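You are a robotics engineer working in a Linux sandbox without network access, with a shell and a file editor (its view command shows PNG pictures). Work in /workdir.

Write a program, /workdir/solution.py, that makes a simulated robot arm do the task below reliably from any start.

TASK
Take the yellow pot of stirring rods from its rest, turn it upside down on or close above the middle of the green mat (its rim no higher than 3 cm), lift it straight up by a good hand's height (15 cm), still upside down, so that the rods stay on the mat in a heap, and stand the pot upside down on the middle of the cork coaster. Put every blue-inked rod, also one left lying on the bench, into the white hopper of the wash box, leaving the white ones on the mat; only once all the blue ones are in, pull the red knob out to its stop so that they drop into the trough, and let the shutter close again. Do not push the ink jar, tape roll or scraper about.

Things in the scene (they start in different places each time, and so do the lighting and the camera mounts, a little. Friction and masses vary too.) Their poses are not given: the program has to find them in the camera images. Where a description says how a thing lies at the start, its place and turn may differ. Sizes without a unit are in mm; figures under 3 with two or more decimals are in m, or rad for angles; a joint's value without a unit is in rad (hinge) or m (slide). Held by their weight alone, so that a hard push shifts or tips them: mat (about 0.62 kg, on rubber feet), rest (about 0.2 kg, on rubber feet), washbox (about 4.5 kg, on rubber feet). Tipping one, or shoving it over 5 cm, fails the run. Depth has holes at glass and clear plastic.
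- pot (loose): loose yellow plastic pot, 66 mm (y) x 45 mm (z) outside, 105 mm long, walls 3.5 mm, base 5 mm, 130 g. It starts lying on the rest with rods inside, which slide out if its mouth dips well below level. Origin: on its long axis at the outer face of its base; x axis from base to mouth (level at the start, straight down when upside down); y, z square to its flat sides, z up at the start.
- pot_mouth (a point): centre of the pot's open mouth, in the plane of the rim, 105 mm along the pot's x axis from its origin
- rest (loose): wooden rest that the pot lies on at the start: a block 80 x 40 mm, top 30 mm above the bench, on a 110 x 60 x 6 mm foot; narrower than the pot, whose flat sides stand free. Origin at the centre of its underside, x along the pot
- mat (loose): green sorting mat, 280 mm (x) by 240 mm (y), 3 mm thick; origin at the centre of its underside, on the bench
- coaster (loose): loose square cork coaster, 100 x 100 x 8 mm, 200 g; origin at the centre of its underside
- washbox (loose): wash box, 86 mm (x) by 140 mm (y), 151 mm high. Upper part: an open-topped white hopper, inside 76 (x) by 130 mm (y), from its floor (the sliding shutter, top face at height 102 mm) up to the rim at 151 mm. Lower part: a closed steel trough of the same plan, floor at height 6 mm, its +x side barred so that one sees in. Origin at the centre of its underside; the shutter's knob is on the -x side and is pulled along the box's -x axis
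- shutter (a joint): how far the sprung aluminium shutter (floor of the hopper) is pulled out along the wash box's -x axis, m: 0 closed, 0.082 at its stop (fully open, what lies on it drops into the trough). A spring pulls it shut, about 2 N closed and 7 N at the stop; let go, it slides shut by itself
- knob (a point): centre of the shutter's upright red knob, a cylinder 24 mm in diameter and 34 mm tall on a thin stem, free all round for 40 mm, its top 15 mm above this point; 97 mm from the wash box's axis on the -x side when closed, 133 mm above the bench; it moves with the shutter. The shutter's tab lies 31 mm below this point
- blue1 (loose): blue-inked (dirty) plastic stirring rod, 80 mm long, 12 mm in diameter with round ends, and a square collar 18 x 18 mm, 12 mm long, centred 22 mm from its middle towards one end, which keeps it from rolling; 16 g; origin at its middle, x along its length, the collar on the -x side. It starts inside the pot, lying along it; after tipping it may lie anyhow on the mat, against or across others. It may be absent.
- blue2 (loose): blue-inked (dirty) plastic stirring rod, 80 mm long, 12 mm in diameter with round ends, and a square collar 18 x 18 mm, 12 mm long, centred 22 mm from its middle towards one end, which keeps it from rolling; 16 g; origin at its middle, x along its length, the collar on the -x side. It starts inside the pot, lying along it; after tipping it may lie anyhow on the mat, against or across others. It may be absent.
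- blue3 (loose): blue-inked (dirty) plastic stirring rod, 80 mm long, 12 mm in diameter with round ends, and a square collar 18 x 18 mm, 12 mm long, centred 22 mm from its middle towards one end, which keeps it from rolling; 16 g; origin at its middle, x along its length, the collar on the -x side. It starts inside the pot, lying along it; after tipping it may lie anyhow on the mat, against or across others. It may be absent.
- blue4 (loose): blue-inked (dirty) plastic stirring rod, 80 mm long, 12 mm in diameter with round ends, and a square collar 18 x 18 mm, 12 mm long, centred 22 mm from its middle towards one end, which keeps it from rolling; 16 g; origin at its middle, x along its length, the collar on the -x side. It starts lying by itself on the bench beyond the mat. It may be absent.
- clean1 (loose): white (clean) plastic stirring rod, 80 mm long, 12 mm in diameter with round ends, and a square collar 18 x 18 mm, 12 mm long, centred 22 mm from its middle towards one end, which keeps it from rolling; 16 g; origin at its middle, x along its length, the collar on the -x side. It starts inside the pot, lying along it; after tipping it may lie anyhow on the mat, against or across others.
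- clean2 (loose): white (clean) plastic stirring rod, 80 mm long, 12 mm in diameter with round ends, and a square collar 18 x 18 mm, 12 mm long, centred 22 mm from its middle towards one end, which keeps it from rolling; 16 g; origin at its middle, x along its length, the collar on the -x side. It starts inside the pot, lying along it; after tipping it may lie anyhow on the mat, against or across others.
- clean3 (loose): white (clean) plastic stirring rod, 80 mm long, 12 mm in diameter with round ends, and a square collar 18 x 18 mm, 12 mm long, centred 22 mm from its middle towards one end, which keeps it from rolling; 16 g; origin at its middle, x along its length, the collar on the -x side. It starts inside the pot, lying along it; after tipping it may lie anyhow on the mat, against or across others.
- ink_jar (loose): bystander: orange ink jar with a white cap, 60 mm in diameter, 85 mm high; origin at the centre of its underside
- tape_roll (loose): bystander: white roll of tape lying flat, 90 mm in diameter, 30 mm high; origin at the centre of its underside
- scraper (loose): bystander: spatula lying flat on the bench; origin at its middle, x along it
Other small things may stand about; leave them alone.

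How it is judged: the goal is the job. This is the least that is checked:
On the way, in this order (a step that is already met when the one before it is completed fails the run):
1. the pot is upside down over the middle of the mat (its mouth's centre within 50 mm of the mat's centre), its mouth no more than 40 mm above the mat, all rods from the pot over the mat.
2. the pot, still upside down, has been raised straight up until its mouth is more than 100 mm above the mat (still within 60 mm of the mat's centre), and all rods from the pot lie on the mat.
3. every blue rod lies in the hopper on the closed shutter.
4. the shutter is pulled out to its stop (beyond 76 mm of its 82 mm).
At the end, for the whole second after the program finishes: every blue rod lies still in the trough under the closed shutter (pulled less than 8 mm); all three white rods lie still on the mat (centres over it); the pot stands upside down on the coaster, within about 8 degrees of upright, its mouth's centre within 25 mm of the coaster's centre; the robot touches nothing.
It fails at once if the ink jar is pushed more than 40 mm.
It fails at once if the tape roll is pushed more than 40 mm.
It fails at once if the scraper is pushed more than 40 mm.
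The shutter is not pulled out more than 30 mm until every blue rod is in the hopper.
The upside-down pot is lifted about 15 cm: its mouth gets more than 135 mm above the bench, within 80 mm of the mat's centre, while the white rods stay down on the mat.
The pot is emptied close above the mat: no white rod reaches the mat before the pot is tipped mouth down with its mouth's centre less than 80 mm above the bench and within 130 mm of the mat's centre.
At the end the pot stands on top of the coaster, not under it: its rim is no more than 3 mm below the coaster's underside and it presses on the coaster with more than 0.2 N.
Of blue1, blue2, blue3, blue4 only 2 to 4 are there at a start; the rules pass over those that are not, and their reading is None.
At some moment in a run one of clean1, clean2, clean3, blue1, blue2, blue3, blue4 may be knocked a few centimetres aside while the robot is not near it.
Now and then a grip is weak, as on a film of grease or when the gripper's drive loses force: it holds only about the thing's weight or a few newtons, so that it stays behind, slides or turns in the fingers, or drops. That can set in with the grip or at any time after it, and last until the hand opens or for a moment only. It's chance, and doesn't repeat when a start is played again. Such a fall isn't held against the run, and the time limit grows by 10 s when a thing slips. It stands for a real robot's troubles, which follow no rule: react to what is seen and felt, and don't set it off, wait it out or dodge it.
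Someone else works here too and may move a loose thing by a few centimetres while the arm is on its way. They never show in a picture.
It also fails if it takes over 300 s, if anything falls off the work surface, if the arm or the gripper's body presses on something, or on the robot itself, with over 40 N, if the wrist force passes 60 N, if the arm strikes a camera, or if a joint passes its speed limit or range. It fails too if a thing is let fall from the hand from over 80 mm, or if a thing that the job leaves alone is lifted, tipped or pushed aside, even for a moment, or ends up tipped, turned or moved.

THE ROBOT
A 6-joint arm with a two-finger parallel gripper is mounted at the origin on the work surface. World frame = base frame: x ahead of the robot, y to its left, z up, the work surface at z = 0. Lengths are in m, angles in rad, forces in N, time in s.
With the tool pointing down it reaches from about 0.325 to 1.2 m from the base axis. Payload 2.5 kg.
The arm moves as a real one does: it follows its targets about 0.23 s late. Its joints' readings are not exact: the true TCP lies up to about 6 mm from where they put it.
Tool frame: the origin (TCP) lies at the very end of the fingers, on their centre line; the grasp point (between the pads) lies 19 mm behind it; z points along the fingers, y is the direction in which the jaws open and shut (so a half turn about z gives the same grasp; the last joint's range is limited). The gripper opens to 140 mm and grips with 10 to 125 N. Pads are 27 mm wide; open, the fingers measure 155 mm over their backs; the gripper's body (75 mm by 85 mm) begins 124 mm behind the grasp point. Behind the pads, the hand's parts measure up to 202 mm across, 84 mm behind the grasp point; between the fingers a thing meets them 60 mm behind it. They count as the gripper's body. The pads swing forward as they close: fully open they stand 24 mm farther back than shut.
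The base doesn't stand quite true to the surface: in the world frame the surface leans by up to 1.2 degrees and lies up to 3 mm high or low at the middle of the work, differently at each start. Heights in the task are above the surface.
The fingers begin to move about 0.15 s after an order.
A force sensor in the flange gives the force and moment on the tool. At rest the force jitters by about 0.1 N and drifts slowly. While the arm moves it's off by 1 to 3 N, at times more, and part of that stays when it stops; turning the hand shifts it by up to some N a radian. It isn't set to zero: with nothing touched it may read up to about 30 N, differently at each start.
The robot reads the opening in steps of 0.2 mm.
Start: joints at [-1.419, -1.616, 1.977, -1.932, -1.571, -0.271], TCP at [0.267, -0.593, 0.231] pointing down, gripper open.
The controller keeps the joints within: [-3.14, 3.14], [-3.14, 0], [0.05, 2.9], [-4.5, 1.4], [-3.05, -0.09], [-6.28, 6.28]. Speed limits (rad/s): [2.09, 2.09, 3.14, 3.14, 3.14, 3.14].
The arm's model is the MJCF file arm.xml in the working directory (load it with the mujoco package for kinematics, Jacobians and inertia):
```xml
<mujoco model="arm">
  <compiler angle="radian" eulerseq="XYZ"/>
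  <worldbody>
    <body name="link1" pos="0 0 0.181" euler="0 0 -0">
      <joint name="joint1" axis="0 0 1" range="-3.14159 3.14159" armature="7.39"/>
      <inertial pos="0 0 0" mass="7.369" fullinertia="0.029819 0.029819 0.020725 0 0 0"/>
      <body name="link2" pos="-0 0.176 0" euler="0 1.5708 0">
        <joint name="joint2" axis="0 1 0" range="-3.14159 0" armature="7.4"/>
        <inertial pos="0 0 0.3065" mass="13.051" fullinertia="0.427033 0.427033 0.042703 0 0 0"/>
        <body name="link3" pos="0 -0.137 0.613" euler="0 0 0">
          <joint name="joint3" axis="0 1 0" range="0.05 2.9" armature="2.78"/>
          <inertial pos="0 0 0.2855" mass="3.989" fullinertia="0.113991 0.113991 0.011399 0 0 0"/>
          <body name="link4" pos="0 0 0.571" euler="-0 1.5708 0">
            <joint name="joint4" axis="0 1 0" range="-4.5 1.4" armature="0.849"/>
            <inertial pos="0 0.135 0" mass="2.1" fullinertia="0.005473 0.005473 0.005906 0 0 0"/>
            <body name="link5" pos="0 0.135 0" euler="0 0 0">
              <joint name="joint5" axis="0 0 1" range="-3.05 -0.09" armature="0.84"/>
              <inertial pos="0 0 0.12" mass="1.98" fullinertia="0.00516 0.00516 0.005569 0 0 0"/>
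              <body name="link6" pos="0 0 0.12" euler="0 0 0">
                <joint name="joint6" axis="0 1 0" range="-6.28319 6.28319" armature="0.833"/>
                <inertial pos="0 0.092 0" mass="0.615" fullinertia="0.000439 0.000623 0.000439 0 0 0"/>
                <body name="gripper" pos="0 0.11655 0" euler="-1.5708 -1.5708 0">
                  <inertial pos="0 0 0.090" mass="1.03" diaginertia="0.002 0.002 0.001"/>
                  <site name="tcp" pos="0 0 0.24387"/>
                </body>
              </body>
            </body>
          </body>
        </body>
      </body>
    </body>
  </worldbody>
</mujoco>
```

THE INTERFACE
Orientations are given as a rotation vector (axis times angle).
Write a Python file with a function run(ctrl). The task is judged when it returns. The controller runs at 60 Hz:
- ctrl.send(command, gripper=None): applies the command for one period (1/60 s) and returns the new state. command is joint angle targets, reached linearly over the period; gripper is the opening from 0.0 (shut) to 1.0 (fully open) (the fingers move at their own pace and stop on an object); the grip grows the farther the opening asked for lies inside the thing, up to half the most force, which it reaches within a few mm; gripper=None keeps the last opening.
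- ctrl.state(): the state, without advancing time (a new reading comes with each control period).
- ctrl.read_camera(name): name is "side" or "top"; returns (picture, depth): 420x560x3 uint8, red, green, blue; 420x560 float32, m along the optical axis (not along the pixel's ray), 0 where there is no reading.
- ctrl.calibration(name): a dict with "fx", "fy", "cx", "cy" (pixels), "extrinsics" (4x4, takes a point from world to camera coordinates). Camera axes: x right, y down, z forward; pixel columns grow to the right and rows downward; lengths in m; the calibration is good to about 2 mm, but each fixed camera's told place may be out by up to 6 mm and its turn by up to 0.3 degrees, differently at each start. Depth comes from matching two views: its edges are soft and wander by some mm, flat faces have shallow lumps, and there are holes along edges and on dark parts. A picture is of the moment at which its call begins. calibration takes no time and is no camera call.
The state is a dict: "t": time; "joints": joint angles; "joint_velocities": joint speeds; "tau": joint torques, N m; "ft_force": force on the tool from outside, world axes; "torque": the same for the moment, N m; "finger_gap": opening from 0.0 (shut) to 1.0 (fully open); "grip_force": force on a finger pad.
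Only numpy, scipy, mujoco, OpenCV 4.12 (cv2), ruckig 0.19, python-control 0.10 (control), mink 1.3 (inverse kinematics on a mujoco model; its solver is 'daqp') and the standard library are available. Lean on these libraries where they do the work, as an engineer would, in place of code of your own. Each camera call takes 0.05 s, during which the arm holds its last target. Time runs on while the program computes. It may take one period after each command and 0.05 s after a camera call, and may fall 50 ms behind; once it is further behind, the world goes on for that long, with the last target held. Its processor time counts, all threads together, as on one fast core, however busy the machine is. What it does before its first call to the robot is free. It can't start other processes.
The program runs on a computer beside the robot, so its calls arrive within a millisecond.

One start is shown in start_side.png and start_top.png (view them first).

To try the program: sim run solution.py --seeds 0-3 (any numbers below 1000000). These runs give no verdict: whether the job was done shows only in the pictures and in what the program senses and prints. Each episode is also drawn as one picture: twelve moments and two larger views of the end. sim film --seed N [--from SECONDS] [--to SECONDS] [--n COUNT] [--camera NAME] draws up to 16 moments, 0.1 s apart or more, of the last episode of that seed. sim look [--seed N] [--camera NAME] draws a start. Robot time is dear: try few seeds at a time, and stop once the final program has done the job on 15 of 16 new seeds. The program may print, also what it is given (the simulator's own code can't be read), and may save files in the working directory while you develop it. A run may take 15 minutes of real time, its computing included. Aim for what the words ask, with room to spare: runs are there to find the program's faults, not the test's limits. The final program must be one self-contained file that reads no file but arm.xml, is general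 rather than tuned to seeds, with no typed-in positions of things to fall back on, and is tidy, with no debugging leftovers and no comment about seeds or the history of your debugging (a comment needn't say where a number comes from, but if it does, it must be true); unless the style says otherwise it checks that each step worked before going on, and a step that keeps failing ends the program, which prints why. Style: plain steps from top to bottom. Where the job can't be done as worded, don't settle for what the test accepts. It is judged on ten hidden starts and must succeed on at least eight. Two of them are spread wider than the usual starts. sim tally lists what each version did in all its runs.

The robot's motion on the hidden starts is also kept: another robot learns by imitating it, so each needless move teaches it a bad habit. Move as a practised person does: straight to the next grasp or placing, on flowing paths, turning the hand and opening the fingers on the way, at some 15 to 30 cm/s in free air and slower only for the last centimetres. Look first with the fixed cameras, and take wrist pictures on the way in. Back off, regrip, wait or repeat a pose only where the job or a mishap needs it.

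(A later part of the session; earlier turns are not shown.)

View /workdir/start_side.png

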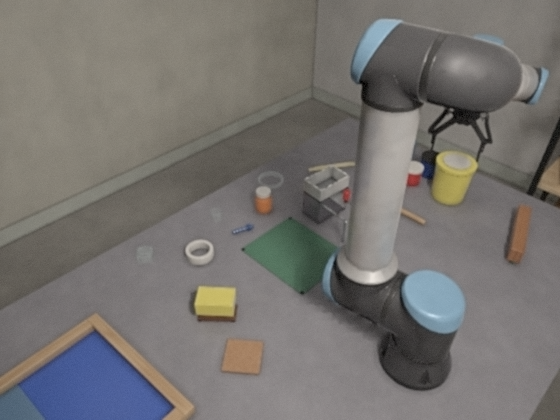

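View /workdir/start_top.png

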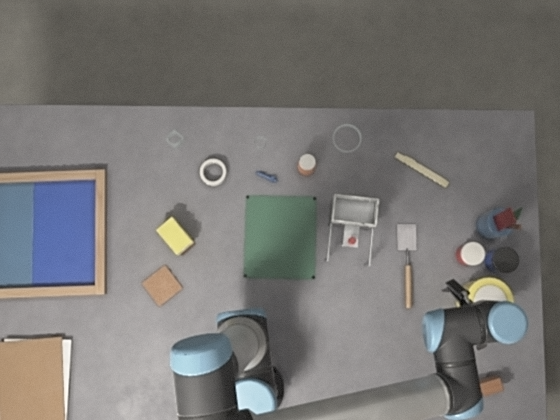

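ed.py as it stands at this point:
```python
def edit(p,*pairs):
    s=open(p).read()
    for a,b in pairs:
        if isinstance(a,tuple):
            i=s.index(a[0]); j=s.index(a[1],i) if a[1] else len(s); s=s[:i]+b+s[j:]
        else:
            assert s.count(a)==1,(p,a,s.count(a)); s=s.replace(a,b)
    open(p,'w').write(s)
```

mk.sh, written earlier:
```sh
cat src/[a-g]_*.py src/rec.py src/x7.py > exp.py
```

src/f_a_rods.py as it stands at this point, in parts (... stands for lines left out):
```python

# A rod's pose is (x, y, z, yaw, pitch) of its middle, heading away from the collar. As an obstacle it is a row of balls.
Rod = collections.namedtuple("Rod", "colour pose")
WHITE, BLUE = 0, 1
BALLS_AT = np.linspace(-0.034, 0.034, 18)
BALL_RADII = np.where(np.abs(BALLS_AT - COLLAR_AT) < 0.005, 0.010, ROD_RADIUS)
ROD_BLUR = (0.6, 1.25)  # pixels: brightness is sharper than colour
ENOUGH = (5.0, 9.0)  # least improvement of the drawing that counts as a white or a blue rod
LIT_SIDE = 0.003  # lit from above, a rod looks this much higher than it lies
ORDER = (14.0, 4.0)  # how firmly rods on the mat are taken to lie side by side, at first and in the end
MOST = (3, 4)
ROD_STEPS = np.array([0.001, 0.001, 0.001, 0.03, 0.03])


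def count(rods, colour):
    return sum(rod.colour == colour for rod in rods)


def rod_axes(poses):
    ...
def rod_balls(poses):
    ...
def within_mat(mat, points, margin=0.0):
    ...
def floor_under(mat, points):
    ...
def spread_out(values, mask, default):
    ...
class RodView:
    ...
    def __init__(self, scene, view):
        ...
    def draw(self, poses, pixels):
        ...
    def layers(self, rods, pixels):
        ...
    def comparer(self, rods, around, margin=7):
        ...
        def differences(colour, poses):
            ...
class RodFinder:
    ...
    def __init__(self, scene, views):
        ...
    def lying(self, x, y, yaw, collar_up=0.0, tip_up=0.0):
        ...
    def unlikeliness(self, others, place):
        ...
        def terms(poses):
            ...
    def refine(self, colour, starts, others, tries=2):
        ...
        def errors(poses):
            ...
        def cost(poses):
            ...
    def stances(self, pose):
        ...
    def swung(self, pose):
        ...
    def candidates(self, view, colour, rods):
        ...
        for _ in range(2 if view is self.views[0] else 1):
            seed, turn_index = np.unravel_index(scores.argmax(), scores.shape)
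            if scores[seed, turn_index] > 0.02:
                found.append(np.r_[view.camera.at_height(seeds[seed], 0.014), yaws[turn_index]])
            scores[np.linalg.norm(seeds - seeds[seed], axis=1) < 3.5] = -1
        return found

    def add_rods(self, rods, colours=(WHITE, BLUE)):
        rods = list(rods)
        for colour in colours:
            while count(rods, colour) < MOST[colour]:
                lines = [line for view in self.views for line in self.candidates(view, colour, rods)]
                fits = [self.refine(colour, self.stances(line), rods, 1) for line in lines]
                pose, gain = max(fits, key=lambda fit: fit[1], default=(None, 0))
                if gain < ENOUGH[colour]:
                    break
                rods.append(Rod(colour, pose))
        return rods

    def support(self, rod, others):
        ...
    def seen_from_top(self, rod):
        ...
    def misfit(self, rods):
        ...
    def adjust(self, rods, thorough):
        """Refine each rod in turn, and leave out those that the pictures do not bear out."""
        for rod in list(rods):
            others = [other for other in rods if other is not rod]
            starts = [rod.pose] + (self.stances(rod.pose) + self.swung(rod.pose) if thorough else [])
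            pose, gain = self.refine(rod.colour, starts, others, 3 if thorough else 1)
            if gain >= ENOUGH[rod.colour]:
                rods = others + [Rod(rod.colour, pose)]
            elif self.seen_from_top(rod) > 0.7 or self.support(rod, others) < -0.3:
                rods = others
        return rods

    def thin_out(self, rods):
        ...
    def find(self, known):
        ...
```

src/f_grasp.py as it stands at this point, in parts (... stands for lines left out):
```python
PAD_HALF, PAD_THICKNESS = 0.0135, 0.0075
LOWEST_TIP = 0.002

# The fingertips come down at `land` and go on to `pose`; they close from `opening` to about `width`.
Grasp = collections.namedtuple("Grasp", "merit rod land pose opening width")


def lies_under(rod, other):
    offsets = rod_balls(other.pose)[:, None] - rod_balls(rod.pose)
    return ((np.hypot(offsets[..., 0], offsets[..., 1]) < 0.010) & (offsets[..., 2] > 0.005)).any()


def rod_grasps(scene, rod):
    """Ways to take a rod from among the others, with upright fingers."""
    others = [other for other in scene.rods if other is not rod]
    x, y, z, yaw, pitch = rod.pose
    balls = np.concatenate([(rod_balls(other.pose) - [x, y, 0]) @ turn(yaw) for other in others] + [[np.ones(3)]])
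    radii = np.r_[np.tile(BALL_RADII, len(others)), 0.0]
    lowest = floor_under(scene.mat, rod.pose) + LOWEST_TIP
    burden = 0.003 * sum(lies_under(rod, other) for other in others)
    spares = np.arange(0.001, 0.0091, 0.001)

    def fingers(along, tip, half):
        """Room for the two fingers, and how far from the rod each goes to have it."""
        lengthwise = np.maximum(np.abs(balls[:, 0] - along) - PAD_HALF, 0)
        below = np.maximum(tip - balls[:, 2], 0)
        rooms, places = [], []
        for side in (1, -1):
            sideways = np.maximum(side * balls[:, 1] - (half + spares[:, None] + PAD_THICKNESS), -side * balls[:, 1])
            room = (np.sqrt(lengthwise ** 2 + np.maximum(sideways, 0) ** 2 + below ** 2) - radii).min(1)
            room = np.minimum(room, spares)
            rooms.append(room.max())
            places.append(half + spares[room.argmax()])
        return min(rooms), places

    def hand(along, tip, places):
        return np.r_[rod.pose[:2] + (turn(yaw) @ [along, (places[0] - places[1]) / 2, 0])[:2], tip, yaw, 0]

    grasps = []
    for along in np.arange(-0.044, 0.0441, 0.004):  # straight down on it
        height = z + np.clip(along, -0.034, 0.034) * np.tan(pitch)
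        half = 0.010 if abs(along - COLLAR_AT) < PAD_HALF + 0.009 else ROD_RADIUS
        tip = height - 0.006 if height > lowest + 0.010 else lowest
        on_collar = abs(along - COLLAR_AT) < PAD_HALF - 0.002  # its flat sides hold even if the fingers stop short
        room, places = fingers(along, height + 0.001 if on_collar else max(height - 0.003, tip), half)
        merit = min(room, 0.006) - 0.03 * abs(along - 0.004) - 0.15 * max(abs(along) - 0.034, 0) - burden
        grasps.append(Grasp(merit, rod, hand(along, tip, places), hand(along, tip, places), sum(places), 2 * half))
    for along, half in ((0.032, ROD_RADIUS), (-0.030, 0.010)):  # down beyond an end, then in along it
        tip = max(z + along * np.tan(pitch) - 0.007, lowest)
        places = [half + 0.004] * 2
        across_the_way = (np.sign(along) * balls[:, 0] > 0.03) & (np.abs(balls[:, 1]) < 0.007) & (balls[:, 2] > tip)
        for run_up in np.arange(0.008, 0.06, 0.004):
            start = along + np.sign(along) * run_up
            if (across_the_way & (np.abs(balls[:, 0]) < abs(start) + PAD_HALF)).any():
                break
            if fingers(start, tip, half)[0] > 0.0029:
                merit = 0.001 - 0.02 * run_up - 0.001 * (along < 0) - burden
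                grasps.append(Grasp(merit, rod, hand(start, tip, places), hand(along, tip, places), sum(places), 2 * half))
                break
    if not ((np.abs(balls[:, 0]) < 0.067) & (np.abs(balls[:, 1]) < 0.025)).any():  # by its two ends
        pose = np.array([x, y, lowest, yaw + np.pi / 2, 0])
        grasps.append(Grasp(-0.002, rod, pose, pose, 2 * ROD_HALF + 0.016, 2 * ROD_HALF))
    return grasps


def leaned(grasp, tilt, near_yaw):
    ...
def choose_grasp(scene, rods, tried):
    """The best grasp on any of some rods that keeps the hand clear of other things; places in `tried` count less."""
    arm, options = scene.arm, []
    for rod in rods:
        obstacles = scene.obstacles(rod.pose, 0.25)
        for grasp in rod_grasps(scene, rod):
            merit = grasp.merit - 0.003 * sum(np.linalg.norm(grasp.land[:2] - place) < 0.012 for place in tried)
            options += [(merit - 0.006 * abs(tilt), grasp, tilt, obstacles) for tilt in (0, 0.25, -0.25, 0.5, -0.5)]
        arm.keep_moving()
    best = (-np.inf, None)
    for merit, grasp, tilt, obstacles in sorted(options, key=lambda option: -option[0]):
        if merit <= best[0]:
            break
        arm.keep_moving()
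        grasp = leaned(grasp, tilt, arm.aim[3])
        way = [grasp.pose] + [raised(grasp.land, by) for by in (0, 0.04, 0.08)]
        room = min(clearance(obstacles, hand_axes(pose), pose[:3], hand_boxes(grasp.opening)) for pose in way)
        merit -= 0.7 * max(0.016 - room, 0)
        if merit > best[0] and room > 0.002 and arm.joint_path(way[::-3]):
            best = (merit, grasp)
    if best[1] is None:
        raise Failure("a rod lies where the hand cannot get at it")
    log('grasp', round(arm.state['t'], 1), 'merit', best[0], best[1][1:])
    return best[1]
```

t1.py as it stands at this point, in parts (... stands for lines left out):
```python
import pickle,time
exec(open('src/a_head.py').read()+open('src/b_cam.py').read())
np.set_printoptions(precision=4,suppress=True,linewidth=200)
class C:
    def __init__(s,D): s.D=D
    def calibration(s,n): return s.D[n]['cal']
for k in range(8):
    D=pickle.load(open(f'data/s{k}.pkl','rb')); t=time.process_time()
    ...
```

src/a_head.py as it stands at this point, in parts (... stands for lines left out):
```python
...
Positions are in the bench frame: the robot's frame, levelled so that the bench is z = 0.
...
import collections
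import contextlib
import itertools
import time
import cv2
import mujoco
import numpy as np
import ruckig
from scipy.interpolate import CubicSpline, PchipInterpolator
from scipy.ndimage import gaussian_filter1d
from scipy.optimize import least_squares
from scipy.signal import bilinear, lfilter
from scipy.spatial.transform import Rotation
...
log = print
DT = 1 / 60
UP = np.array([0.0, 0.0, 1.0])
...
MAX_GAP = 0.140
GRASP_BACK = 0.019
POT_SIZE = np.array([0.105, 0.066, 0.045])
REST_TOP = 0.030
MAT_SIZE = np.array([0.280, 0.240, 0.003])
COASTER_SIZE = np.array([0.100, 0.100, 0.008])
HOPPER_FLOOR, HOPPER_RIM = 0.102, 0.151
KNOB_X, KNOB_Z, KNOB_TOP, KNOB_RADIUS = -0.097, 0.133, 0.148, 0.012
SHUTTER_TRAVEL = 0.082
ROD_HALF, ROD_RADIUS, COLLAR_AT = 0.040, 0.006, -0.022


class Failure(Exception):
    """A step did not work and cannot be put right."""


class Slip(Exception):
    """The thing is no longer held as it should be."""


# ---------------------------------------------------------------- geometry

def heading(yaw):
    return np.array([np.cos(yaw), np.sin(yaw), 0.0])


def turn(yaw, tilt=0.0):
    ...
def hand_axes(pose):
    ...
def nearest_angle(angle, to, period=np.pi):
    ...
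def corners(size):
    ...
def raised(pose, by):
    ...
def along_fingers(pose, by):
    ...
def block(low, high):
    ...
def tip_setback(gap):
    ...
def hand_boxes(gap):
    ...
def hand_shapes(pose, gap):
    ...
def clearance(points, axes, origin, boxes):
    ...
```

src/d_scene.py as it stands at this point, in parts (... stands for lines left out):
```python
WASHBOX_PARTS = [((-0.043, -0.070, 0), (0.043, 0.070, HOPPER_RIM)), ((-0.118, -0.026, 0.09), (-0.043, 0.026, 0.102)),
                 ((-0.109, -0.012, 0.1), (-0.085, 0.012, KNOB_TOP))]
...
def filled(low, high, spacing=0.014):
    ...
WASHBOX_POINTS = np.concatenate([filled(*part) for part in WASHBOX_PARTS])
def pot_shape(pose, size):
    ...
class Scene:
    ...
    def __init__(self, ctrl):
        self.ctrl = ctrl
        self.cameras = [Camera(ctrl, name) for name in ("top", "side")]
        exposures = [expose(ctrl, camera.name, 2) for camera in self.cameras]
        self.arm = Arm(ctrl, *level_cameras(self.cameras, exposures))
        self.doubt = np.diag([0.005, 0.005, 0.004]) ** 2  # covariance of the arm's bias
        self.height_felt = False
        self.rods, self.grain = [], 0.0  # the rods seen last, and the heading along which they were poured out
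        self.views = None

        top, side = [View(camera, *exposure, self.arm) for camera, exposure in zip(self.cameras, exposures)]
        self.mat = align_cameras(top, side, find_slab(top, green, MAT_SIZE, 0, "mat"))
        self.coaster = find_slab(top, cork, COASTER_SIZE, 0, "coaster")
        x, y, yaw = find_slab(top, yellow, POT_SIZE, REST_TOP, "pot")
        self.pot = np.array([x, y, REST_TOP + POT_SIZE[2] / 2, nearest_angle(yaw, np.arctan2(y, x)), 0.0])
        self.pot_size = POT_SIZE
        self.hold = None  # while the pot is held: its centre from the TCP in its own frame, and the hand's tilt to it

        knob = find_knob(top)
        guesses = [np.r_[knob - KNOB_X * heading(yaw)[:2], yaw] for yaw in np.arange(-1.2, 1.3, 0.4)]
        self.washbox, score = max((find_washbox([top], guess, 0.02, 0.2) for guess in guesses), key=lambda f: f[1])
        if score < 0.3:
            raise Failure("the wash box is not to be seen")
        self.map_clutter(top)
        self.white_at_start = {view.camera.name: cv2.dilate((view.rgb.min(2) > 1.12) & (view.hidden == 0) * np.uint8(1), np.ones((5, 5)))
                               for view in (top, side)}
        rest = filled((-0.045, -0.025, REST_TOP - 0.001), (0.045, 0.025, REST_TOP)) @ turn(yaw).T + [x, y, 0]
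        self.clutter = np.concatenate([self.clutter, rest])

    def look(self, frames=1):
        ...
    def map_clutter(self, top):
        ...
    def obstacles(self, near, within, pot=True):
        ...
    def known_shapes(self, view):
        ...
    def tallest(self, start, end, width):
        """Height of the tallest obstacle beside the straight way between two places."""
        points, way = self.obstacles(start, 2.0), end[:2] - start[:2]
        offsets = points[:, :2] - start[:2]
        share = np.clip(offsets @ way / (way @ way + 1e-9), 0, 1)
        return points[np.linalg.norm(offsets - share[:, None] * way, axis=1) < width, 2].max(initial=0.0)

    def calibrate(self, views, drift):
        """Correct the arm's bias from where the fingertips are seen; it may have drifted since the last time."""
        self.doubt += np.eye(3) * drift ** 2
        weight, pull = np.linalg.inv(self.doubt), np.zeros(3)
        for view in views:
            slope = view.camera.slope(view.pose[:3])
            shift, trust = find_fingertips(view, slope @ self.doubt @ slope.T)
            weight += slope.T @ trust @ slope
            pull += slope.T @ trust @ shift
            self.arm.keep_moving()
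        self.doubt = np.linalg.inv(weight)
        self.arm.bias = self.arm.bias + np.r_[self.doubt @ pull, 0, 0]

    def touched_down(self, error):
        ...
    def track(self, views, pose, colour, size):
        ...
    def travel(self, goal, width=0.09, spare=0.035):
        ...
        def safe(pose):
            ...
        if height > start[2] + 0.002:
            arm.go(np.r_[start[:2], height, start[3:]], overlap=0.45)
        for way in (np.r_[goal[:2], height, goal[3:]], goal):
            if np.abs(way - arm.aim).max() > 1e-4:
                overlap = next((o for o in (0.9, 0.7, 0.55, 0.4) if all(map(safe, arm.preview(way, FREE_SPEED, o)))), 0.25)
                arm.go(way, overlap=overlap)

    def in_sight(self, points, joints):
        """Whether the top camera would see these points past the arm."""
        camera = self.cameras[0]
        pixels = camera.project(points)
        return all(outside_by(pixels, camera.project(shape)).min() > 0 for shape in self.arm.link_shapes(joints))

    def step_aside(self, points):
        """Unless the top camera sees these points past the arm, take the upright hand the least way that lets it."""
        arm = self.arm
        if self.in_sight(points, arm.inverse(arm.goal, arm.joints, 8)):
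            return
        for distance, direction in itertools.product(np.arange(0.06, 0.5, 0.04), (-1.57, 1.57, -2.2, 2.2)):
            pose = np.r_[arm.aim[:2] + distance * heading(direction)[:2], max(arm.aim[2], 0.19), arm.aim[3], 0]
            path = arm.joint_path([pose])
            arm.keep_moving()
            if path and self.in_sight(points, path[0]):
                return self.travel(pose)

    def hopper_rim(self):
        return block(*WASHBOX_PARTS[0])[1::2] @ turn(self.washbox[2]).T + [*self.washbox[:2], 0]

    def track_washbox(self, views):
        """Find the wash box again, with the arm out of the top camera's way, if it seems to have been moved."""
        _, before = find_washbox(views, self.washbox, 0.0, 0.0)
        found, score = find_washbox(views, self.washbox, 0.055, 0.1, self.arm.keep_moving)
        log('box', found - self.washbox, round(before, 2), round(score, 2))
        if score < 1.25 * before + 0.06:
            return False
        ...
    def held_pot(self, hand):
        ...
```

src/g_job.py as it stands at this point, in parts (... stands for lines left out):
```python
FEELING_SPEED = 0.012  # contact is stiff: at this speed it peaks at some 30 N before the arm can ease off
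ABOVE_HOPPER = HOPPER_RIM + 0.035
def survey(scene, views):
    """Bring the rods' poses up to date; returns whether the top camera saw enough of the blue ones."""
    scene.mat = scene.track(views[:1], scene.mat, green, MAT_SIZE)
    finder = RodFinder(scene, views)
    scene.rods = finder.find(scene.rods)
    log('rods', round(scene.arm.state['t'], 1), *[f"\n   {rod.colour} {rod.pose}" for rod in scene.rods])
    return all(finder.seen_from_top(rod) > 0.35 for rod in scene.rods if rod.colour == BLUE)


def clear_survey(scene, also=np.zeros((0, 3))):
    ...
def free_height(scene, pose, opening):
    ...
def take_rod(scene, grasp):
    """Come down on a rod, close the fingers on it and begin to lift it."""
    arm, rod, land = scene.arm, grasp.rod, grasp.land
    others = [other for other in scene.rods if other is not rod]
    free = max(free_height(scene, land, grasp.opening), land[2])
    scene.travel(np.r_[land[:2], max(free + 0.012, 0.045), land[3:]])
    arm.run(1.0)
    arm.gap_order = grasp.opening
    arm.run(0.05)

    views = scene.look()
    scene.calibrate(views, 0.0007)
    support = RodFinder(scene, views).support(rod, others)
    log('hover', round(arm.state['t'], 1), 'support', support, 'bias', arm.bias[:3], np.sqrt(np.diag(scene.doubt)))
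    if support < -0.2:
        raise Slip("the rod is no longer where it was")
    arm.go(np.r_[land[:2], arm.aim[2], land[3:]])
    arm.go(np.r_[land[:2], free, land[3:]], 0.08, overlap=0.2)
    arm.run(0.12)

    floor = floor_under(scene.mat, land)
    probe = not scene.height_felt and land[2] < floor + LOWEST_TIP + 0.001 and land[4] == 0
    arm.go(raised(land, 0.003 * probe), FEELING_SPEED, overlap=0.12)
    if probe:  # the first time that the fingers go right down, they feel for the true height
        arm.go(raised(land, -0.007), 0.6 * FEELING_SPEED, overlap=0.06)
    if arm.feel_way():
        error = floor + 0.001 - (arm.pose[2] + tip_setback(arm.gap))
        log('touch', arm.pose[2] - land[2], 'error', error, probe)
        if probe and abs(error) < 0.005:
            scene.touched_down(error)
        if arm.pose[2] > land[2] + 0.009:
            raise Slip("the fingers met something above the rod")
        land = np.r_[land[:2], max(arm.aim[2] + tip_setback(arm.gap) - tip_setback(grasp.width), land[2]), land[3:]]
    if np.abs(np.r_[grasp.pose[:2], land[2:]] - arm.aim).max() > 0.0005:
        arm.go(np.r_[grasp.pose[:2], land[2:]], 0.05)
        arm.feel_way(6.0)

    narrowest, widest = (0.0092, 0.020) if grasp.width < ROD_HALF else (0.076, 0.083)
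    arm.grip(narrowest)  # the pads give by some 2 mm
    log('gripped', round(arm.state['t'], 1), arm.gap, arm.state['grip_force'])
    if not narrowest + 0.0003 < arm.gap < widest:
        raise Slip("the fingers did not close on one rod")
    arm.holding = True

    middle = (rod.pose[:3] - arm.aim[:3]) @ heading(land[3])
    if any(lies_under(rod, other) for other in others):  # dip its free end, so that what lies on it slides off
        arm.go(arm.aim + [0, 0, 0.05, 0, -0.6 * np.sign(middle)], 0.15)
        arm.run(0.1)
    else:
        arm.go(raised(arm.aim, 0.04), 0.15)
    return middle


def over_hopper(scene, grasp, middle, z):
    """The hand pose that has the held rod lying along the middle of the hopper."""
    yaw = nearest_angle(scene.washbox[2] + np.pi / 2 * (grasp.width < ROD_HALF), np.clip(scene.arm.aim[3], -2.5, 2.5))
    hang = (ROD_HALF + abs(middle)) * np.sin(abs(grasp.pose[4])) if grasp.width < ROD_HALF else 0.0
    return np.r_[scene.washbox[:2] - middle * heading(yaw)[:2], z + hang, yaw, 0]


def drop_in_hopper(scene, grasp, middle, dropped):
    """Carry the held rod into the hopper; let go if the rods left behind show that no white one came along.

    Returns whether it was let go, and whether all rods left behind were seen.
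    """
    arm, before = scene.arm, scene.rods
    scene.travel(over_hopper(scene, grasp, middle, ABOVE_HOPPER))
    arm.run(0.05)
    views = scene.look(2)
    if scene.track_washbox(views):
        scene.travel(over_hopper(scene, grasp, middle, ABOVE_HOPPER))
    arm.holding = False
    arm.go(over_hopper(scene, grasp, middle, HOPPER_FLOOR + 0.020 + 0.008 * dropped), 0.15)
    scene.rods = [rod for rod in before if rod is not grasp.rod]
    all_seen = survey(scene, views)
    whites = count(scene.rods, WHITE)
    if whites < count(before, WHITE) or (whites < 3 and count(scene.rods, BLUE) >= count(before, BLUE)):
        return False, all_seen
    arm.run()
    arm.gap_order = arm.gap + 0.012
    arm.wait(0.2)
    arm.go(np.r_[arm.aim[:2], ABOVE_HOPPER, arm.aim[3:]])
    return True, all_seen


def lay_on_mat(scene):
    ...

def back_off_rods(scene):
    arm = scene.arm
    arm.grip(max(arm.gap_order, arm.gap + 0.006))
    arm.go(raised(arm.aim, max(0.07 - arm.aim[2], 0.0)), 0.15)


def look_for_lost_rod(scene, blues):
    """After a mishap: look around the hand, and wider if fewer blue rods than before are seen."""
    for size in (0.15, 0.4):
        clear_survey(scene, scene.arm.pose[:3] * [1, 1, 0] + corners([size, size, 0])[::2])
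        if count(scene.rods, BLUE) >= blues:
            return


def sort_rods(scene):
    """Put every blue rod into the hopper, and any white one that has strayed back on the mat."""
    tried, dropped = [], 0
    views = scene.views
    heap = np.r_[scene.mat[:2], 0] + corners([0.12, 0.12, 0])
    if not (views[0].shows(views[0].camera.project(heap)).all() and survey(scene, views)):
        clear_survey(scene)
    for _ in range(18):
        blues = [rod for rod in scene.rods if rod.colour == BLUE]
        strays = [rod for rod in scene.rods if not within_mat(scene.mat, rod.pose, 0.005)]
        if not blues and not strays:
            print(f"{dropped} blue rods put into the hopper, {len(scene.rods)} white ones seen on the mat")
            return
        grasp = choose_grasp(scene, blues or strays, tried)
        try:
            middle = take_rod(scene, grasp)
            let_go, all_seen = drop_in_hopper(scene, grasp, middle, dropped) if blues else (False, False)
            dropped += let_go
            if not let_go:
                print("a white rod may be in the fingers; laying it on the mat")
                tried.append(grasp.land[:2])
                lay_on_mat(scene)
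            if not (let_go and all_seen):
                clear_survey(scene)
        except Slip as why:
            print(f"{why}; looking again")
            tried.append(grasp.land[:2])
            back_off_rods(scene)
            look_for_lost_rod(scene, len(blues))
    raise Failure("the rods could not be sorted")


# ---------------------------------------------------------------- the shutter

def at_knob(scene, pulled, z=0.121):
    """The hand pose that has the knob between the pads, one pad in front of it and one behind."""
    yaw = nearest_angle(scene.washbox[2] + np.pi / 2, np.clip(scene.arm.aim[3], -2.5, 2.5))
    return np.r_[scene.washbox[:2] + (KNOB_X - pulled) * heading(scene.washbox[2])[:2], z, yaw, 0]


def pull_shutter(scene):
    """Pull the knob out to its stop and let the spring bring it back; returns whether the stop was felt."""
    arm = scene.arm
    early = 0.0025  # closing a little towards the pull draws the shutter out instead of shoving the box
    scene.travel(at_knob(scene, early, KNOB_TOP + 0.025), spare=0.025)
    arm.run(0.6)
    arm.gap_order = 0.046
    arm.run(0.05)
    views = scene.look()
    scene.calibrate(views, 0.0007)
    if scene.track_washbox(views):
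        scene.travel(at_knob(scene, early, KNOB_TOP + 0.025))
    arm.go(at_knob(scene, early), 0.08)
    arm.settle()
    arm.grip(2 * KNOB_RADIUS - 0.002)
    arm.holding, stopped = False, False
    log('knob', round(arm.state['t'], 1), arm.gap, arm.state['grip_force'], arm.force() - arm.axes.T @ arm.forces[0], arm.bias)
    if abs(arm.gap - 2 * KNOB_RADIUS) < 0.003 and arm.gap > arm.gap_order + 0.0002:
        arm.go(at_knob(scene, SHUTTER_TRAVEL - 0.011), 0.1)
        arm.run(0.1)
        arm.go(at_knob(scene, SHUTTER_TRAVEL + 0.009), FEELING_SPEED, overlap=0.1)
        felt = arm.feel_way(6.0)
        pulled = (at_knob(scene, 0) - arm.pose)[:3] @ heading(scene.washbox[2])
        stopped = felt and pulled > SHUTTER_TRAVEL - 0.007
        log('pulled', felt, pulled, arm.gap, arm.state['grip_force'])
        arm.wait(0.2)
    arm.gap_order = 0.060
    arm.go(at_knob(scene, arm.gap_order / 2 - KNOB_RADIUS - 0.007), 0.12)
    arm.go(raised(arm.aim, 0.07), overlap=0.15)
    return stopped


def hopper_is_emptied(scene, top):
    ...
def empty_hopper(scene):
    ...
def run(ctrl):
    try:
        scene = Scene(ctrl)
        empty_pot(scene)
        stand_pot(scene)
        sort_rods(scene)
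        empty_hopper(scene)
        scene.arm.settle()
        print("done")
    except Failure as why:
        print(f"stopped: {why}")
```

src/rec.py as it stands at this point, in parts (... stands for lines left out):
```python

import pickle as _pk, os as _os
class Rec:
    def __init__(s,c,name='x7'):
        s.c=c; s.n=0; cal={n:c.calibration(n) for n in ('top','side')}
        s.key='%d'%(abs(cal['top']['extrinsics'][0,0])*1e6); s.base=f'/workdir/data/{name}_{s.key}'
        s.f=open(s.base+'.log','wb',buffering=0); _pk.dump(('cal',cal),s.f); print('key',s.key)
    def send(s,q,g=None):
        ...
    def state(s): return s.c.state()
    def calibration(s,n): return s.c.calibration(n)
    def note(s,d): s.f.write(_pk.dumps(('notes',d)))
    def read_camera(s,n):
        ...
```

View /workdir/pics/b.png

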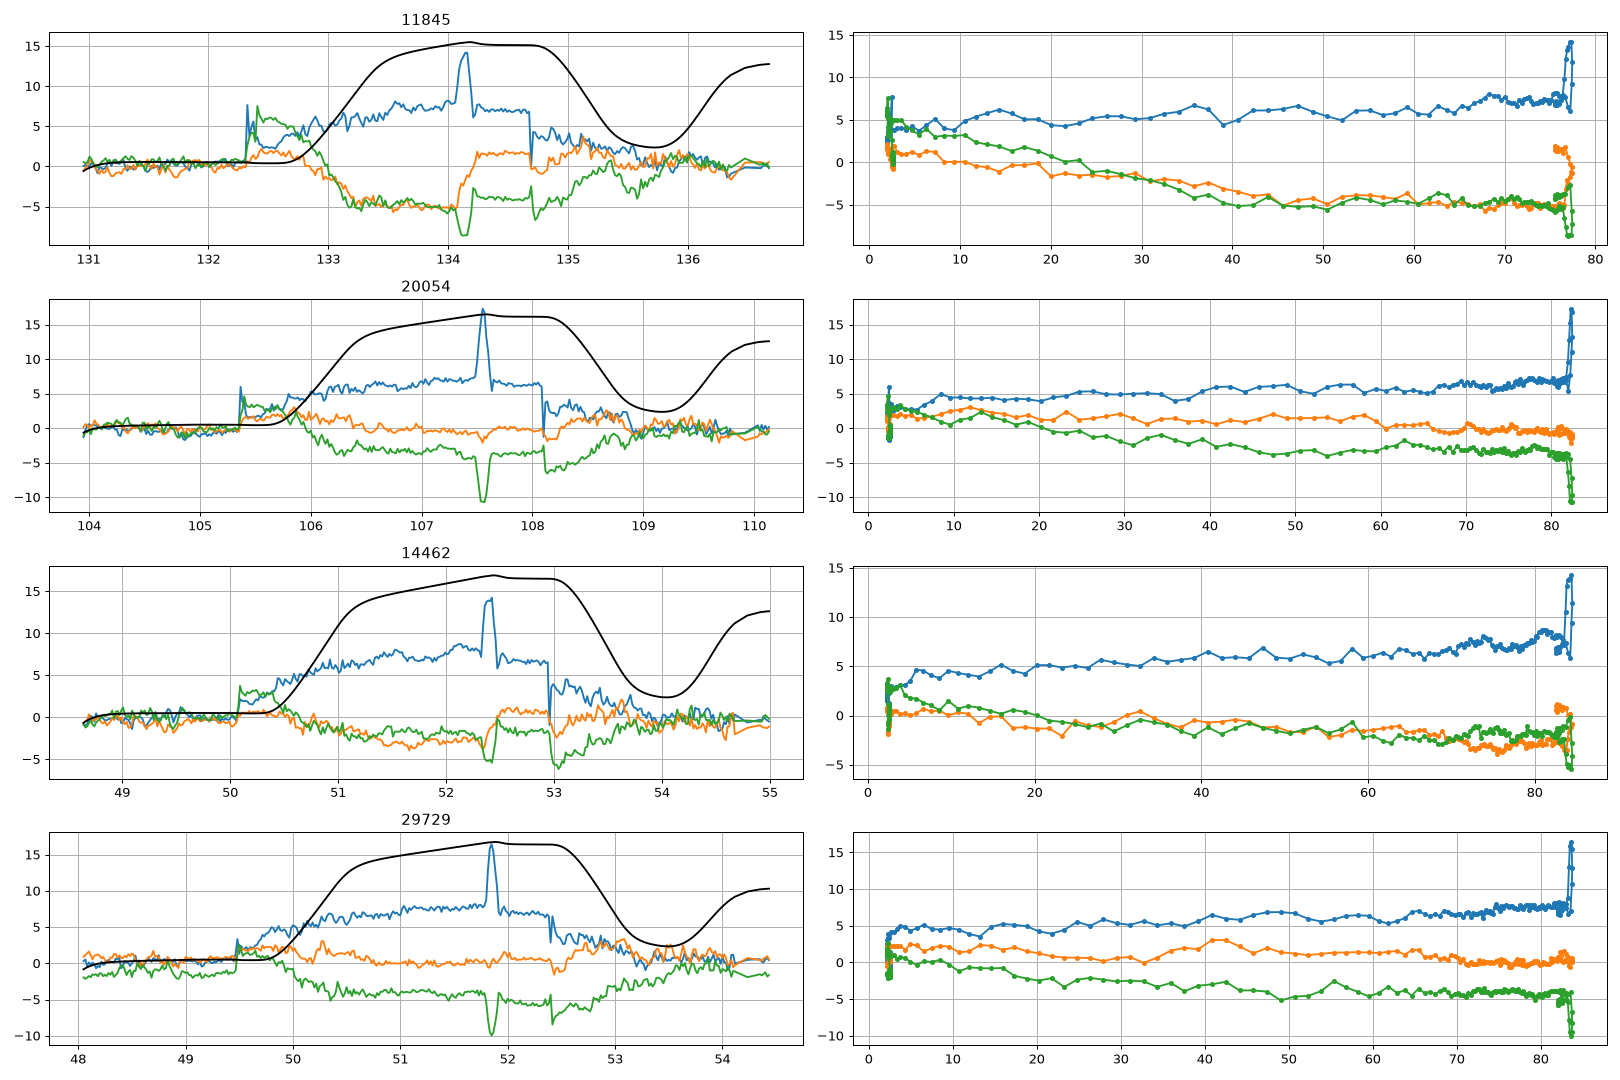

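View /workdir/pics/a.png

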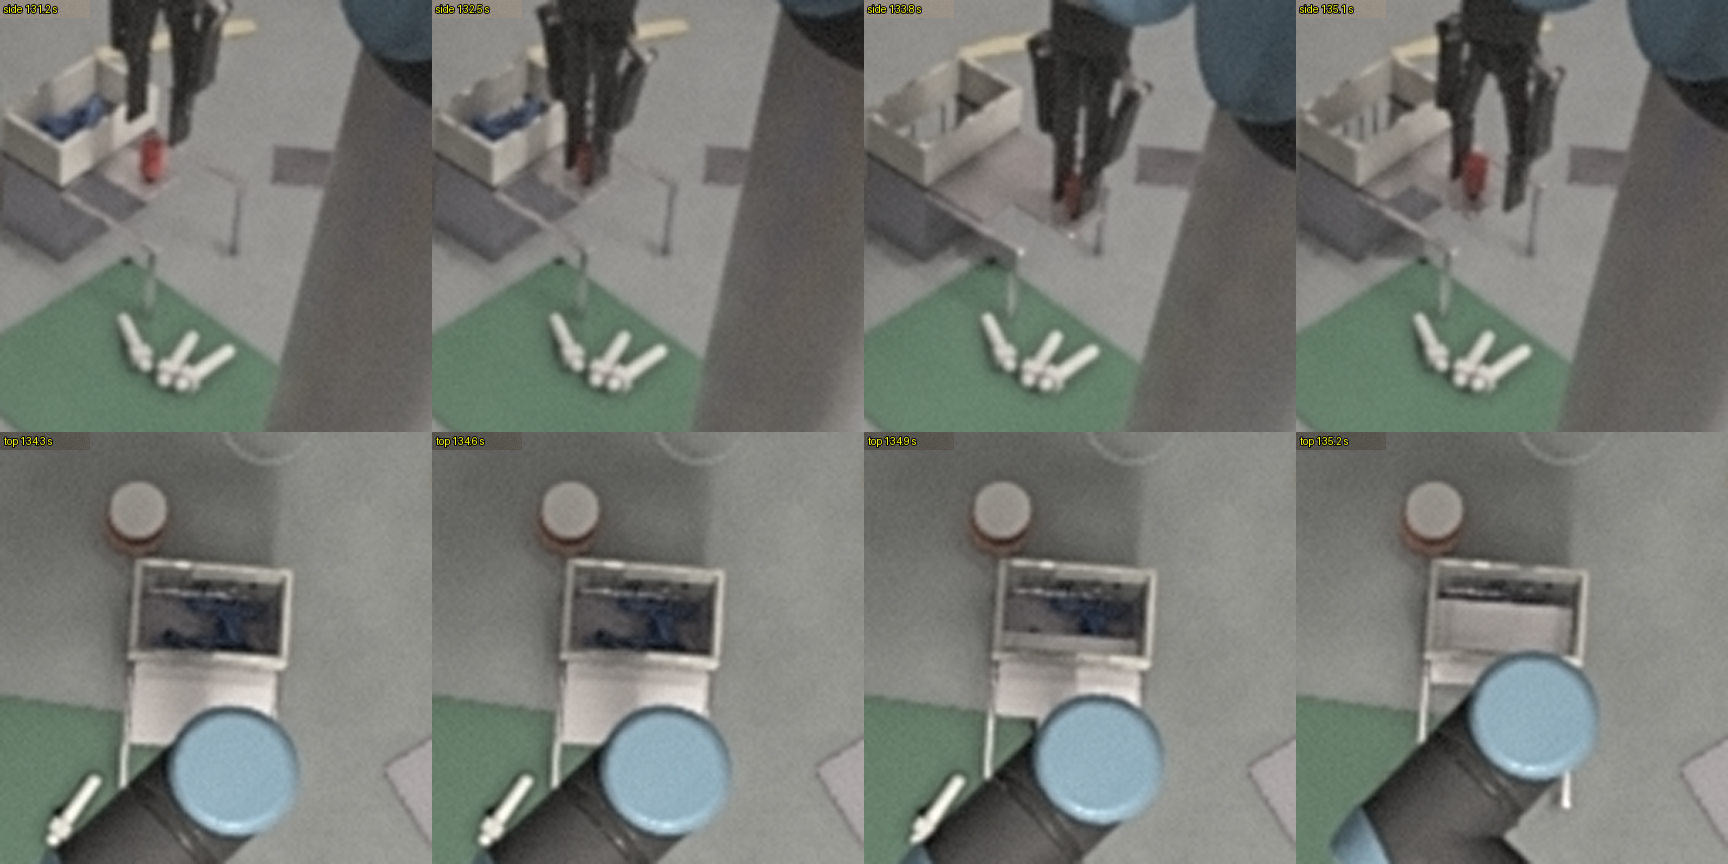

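```bash
cd /workdir; python - <<'E'
from ed import edit
edit('src/f_a_rods.py',
("ORDER = (14.0, 4.0)","ORDER = (9.0, 4.0)"),
("ENOUGH = (5.0, 9.0)  # least improvement of the drawing that counts as a white or a blue rod\n",
 "ENOUGH = (5.0, 9.0)  # least improvement of the drawing that counts as a white or a blue rod in the heap\nENOUGH_ALONE = (45.0, 25.0)  # the same off the mat, where no other rod hides it\n"),
("MOST = (3, 4)\n",""),
("< MOST[colour]:","< (3 if colour == WHITE else 4 - self.scene.in_hopper):"),
("                if gain < ENOUGH[colour]:\n","                if gain <= 0 or gain < self.enough(colour, pose):\n"),
("if gain >= ENOUGH[rod.colour]:","if gain >= self.enough(rod.colour, pose):"),
("    def add_rods(",'''    def enough(self, colour, pose):
        return (ENOUGH if within_mat(self.scene.mat, pose) else ENOUGH_ALONE)[colour]

    def add_rods('''),
)
edit('src/f_grasp.py',
("np.arange(-0.044, 0.0441, 0.004)","np.arange(-0.040, 0.0401, 0.004)"),
("        merit = min(room, 0.006) - 0.03 * abs(along - 0.004) - 0.15 * max(abs(along) - 0.034, 0) - burden\n",
 "        merit = min(2 * room, room, 0.006) - 0.03 * abs(along - 0.004) - 0.2 * max(abs(along) - 0.032, 0) - burden\n"
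 "        pose = hand(along, tip, places)\n"),
("grasps.append(Grasp(merit, rod, hand(along, tip, places), hand(along, tip, places), sum(places), 2 * half))","grasps.append(Grasp(merit, rod, pose, pose, sum(places), COLLAR_WIDTH if half > ROD_RADIUS else 2 * half))"),
("grasps.append(Grasp(merit, rod, hand(start, tip, places), hand(along, tip, places), sum(places), 2 * half))","width = min(2 * half, COLLAR_WIDTH)\n                grasps.append(Grasp(merit, rod, hand(start, tip, places), hand(along, tip, places), sum(places), width))"),
("COLLAR_WIDTH if half > ROD_RADIUS else 2 * half","min(2 * half, COLLAR_WIDTH)"),
("def lies_under(",'''def lies_beside(rod, other):
    return np.linalg.norm(rod_balls(other.pose)[:, None] - rod_balls(rod.pose), axis=2).min() < 0.026


def lies_under('''),
('''    """The best grasp on any of some rods that keeps the hand clear of other things; places in `tried` count less."""
    arm, options = scene.arm, []
    for rod in rods:
''','''    """The best grasp that keeps the hand clear of other things; places in `tried` count less.

    It is on one of `rods` or, if they are badly hemmed in, on a neighbour that can be laid aside.
    """
    arm, options = scene.arm, []
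    for rod in scene.rods:
        wanted = any(rod is other for other in rods)
        if not wanted and not any(lies_beside(rod, other) for other in rods):
            continue
'''),
("for place in tried)\n","for place in tried)\n            merit -= 0.0 if wanted else 0.010\n"),
("merit -= 0.7 * max(0.016 - room, 0)","merit -= 0.45 * max(0.015 - room, 0)"),
("    log('grasp', round(arm.state['t'], 1), 'merit', best[0], best[1][1:])\n","    g = best[1]\n    log('grasp', round(arm.state['t'], 1), f'merit {best[0]:.4f} col', g.rod.colour, g.pose, 'along %.3f slide %.3f open %.3f' % ((g.pose - g.rod.pose)[:3] @ heading(g.rod.pose[3]), np.linalg.norm(g.land - g.pose), g.opening))\n"),
)
edit('src/a_head.py',("ROD_HALF, ROD_RADIUS, COLLAR_AT = 0.040, 0.006, -0.022","ROD_HALF, ROD_RADIUS, COLLAR_AT, COLLAR_WIDTH = 0.040, 0.006, -0.022, 0.018"))
edit('src/d_scene.py',
("        self.views = None\n","        self.in_hopper = 0\n"),
("        self.mat = align_cameras(","        self.views = [top, side]\n        self.mat = align_cameras("),
('''    def calibrate(self, views, drift):''','''    def calibrate(self, views, drift=0.0007):'''),
("np.eye(3) * drift ** 2","np.diag([1, 1, 0.2]) * drift ** 2"),
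(("    def in_sight(","    def hopper_rim"),'''    def in_sight(self, points, joints):
        """Whether the top camera would see these points past the arm."""
        camera = self.cameras[0]
        pixels = camera.project(points)
        return all(outside_by(pixels, camera.project(shape)).min() > 0 for shape in self.arm.link_shapes(joints))

    def step_aside(self, points):
        """Unless the top camera sees these points past the arm, take the upright hand the least way that lets it.

        The hand goes to the right if it can, as on the left it stands before the side camera.
        """
        arm = self.arm
        if self.in_sight(points, arm.inverse(arm.goal, arm.joints, 8)):
            return
        ways = itertools.product(np.arange(0.06, 0.6, 0.04), (-1.57, -1.0, -2.2, 1.57, 2.2))
        for distance, direction in sorted(ways, key=lambda way: way[0] + 0.3 * (way[1] > 0)):
            pose = np.r_[arm.aim[:2] + distance * heading(direction)[:2], max(arm.aim[2], 0.19), arm.aim[3], 0]
            path = arm.joint_path([pose]) if in_work_area(pose) else []
            arm.keep_moving()
            if path and self.in_sight(points, path[0]):
                return self.travel(pose)

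'''))
edit('src/g_job.py',
("*[f\"\\n   {rod.colour} {rod.pose}\" for rod in scene.rods])","'blue', count(scene.rods, BLUE), 'white', count(scene.rods, WHITE), 'misfit %.0f' % finder.misfit(scene.rods))"),
("scene.calibrate(views, 0.0007)\n    support","scene.calibrate(views)\n    support"),
("scene.calibrate(views, 0.0007)\n    if scene.track_washbox","scene.calibrate(views)\n    if scene.track_washbox"),
(("    narrowest, widest =","    middle = "),'''    # The pads give by some 2 mm. A collar is taken lightly, as a hard grip on its edge would squeeze it out.
    if not arm.grip(grasp.width - 0.0028) and grasp.width == COLLAR_WIDTH:
        arm.grip(2 * ROD_RADIUS - 0.0028)
    log('gripped', round(arm.state['t'], 1), arm.gap, arm.state['grip_force'])
    if not arm.gap_order + 0.0003 < arm.gap < max(grasp.width, COLLAR_WIDTH) + 0.001:
        raise Slip("the fingers did not close on one rod")
    arm.holding = True

'''),
("def drop_in_hopper(scene, grasp, middle, dropped):","def drop_in_hopper(scene, grasp, middle):"),
("0.008 * dropped","0.008 * scene.in_hopper"),
("    scene.rods = [rod for rod in before if rod is not grasp.rod]\n",""),
("    all_seen = survey(scene, views)\n","    scene.rods = [rod for rod in before if rod is not grasp.rod]\n    all_seen = survey(scene, views)\n"),
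("    arm.wait(0.2)\n    arm.go(np.r_[arm.aim[:2], ABOVE","    arm.wait(0.2)\n    scene.in_hopper += 1\n    arm.go(np.r_[arm.aim[:2], ABOVE"),
(("def look_for_lost_rod","# ------------"),'''def look_for_lost_rod(scene, blues):
    """After a drop: look around the hand, and wider if fewer blue rods than before are seen."""
    place = scene.arm.pose[:3] * [1, 1, 0]
    for size in (0.16, 0.36):
        clear_survey(scene, place + corners([size, size, 0])[::2])
        if count(scene.rods, BLUE) >= blues:
            return


def first_survey(scene):
    """Make out the heap in the last pictures, while the hand comes upright and sets off."""
    arm, top = scene.arm, scene.views[0]
    goal = scene.rods[0].pose if scene.rods else scene.mat
    heap = np.r_[scene.mat[:2], 0] + corners([0.12, 0.12, 0])
    if top.shows(top.camera.project(heap)).all():
        scene.travel(np.r_[0.6 * arm.aim[:2] + 0.4 * goal[:2], arm.aim[2], arm.aim[3], 0])
        survey(scene, scene.views)
    else:
        clear_survey(scene)


def move_rod(scene, grasp):
    """Take a rod: a blue one to the hopper, a white one to a free part of the mat; returns whether it was blue."""
    middle = take_rod(scene, grasp)
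    let_go, all_seen = drop_in_hopper(scene, grasp, middle) if grasp.rod.colour == BLUE else (False, False)
    if not let_go:
        print("laying a white rod, or what may be one, on the mat")
        lay_on_mat(scene)
    if not (let_go and all_seen):
        clear_survey(scene)
    return let_go


def sort_rods(scene):
    """Put every blue rod into the hopper, and any white one that has strayed back on the mat."""
    tried = []
    first_survey(scene)
    for _ in range(24):
        blues = [rod for rod in scene.rods if rod.colour == BLUE]
        strays = [rod for rod in scene.rods if not within_mat(scene.mat, rod.pose, 0.004)]
        if not blues and not strays:
            print(f"{scene.in_hopper} blue rods put into the hopper, {len(scene.rods)} white ones seen on the mat")
            return
        grasp = choose_grasp(scene, blues or strays, tried)
        tried.append(grasp.land[:2])
        try:
            if move_rod(scene, grasp):
                tried.clear()
        except Slip as why:
            print(f"{why}; looking again")
            fell = scene.arm.pose[2] > 0.06
            back_off_rods(scene)
            if fell:
                look_for_lost_rod(scene, len(blues))
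            else:
                clear_survey(scene)
    raise Failure("the rods could not be sorted")


'''),
("    early = 0.0025  # closing a little towards the pull draws the shutter out instead of shoving the box\n","    early = 0.002  # closing a little towards the pull draws the shutter out instead of shoving the box\n"),
("arm.gap_order = 0.046","arm.gap_order = 0.058"),
("SHUTTER_TRAVEL - 0.011), 0.1)","SHUTTER_TRAVEL - 0.013), 0.1)"),
("SHUTTER_TRAVEL + 0.009), FEELING_SPEED,","SHUTTER_TRAVEL + 0.014), 0.02,"),
("pulled > SHUTTER_TRAVEL - 0.007","pulled > SHUTTER_TRAVEL - 0.011"),
("        scene = Scene(ctrl)\n","        scene = Scene(ctrl)\n        scene.rods = RodFinder(scene, scene.views).find([])\n"),
)
E
sed -i "s/^import pickle as _pk, os as _os/import pickle as _pk/; s/name='x7'/name='x8'/" src/rec.py; sed -i "s/x7_/x8_/" fp.py sv.py t18.py; sh mk.sh; python -m pyflakes exp.py; cat > r.sh <<'E'
sh mk.sh; python -m pyflakes exp.py; sim run exp.py --seeds $1 > last.txt 2>&1; cat last.txt >> all.txt; grep -v '^    hold\|^    pot \|^    tipping\|^    box \|^    stands \|^    stand ' last.txt | cut -c1-190
E
sh r.sh 1,4,5
```

```text
seed 1: ran (57.48 s, 0.2 s of it while the program computed)
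  peaks (forces smoothed over 0.04 s; joint_speed as a share of its limit): {'wrist_N': 31.98, 'joint_speed': 0.62}; upsets: ['blue1 knocked at 44.2 s']
  printed:
    key 20054
    tip 0.037207473196809074 25.221736581094447 [ 0.5797 -0.0721  0.133 ]
    lowered True 0.03354349379333459
    stood True -0.0013551053288838114
    rods 19.8 blue 4 white 2 misfit 119
    grasp 19.8 merit 0.0060 col 1 [ 0.6175  0.1295  0.0018 -0.9594  0.    ] along 0.004 slide 0.000 open 0.030
    hover 21.5 support 0.8541671 bias [-0.0072  0.0066 -0.0033] [0.0013 0.0011 0.0017]
    touch 0.0005858848457717062 error -0.00241312213625055 True
    gripped 24.1 0.010151999999999998 23.28115850687027
    rods 27.1 blue 3 white 2 misfit 105
    grasp 27.6 merit 0.0038 col 1 [ 0.5751 -0.1377  0.0046 -2.5091  0.    ] along -0.036 slide 0.000 open 0.035
    hover 29.5 support 0.91853136 bias [-0.0061  0.0061 -0.0056] [0.0011 0.0011 0.0006]
    gripped 32.4 0.016168 26.64476465278767
    rods 34.9 blue 2 white 2 misfit 79
    grasp 35.3 merit 0.0018 col 1 [ 0.5402 -0.0661  0.0183 -2.7641  0.    ] along -0.032 slide 0.000 open 0.027
    hover 37.2 support 0.7663806 bias [-0.0055  0.0065 -0.0056] [0.0011 0.0012 0.0006]
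    gripped 40.0 0.016356 28.776443500828464
    rods 42.4 blue 1 white 3 misfit 64
    grasp 42.8 merit 0.0047 col 1 [ 0.5688 -0.0737  0.0237 -2.9201  0.    ] along -0.032 slide 0.000 open 0.033
    hover 44.8 support 1.1166534 bias [-0.0052  0.007  -0.0056] [0.0011 0.0012 0.0007]
    gripped 46.2 0.016168 24.1297676161048
    rods 48.5 blue 0 white 3 misfit 37
    4 blue rods put into the hopper, 3 white ones seen on the mat
    knob 51.8 0.022747999999999997 20.035880506038666 [2.8009 1.1791 3.5871] [-0.0045  0.0073 -0.0056  0.      0.    ]
    pulled True 0.08147940299452683 0.022747999999999997 20.10909765958786
    hopper 0 0.0006577094775765957 [-0.001   0.      0.0075]
    done
seed 4: ran (69.27 s, 0.2 s of it while the program computed)
  peaks (forces smoothed over 0.04 s; joint_speed as a share of its limit): {'wrist_N': 23.14, 'joint_speed': 0.69}
  printed:
    key 11845
    tip 0.015744729820413833 -68.67896767929332 [ 0.4126 -0.0726  3.0108]
    lowered True 0.031917949189859095
    stood True -0.0025660512804165855
    rods 19.8 blue 4 white 3 misfit 165
    grasp 19.8 merit 0.0060 col 1 [ 0.6134 -0.0759  0.0018 -1.4341  0.    ] along 0.004 slide 0.000 open 0.030
    hover 21.6 support 0.6754858 bias [-0.0049  0.0031 -0.0069] [0.0014 0.0012 0.0019]
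    touch -0.00037932603657454995 error -0.001447911253904294 True
    gripped 24.3 0.010151999999999998 23.256726264953613
    rods 27.0 blue 3 white 2 misfit 163
    laying a white rod, or what may be one, on the mat
    rods 33.0 blue 4 white 3 misfit 195
    grasp 33.0 merit 0.0060 col 1 [ 0.3417 -0.1185  0.0048 -1.1699  0.    ] along 0.004 slide 0.000 open 0.030
    hover 34.2 support 1.0011042 bias [-0.002   0.0033 -0.0083] [0.001  0.0012 0.0006]
    gripped 35.7 0.010151999999999998 23.131316900253296
    rods 38.6 blue 3 white 3 misfit 163
    grasp 38.9 merit -0.0004 col 1 [ 0.4156 -0.0466  0.0238 -1.6351  0.    ] along -0.030 slide 0.020 open 0.028
    hover 41.0 support 0.8015589 bias [-0.0023  0.0023 -0.0082] [0.001  0.0012 0.0006]
    gripped 44.4 0.016168 23.563629072225467
    rods 46.9 blue 2 white 3 misfit 122
    grasp 47.2 merit 0.0040 col 1 [ 0.4405 -0.0637  0.0234 -1.5004  0.    ] along -0.032 slide 0.000 open 0.033
    hover 49.3 support 0.7916456 bias [-0.0019  0.0023 -0.0082] [0.001  0.0013 0.0007]
    gripped 50.7 0.015979999999999998 22.568356344490894
    rods 53.1 blue 1 white 3 misfit 92
    grasp 53.5 merit 0.0016 col 1 [ 0.3898 -0.0621  0.0212 -1.454   0.    ] along -0.032 slide 0.000 open 0.027
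    hover 55.6 support 1.1482745 bias [-0.002   0.0015 -0.0081] [0.001  0.0013 0.0008]
    gripped 58.2 0.016168 23.159441492425685
    rods 60.5 blue 0 white 3 misfit 110
    4 blue rods put into the hopper, 3 white ones seen on the mat
    knob 63.8 0.022747999999999997 19.92815226316452 [3.5127 1.2959 4.4782] [-0.0015  0.0015 -0.008   0.      0.    ]
    pulled True 0.0771074600055958 0.022747999999999997 19.835126996040344
    hopper 0 -0.002447923898154597 [-0.0025  0.     -0.0075]
    done
seed 5: ran (43.17 s, 0.2 s of it while the program computed)
  peaks (forces smoothed over 0.04 s; joint_speed as a share of its limit): {'wrist_N': 17.11, 'joint_speed': 0.83}
  printed:
    key 16112
    tip 0.03301868299202268 77.2316654333187 [0.4182 0.1079 3.0747]
    lowered False 0.022678897847848926
    stood True -0.0005765682194599289
    rods 18.7 blue 2 white 3 misfit 60
    grasp 18.8 merit 0.0045 col 1 [ 0.6727 -0.1694  0.0016  1.5823  0.    ] along -0.032 slide 0.000 open 0.038
    hover 20.7 support 1.0435834 bias [-0.0024  0.002  -0.0016] [0.0013 0.0011 0.0017]
    touch 0.0009405152729689884 error -0.003161136669025279 True
    gripped 23.3 0.016356 28.331330716609955
    rods 25.7 blue 1 white 3 misfit 66
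    grasp 26.3 merit 0.0017 col 1 [0.3915 0.1269 0.0201 0.9176 0.    ] along -0.032 slide 0.000 open 0.030
    hover 28.9 support 1.1718113 bias [-0.0009  0.001  -0.0045] [0.001  0.001  0.0006]
    gripped 31.4 0.016732 40.04567513264192
    rods 34.1 blue 0 white 3 misfit 38
    2 blue rods put into the hopper, 3 white ones seen on the mat
    knob 37.5 0.022747999999999997 19.918276369571686 [1.9138 0.7865 2.9826] [-0.0008  0.0013 -0.0045  0.      0.    ]
    pulled True 0.08053228652244324 0.022747999999999997 19.852965474128723
    hopper 0 -0.0011165171147525244 [-0.0015  0.0005  0.0075]
    done
seed 1 drawn, picture: /workdir/pics/film_42_1.png
seed 4 drawn, picture: /workdir/pics/film_42_4.png
seed 5 drawn, picture: /workdir/pics/film_42_5.png
3 run
```

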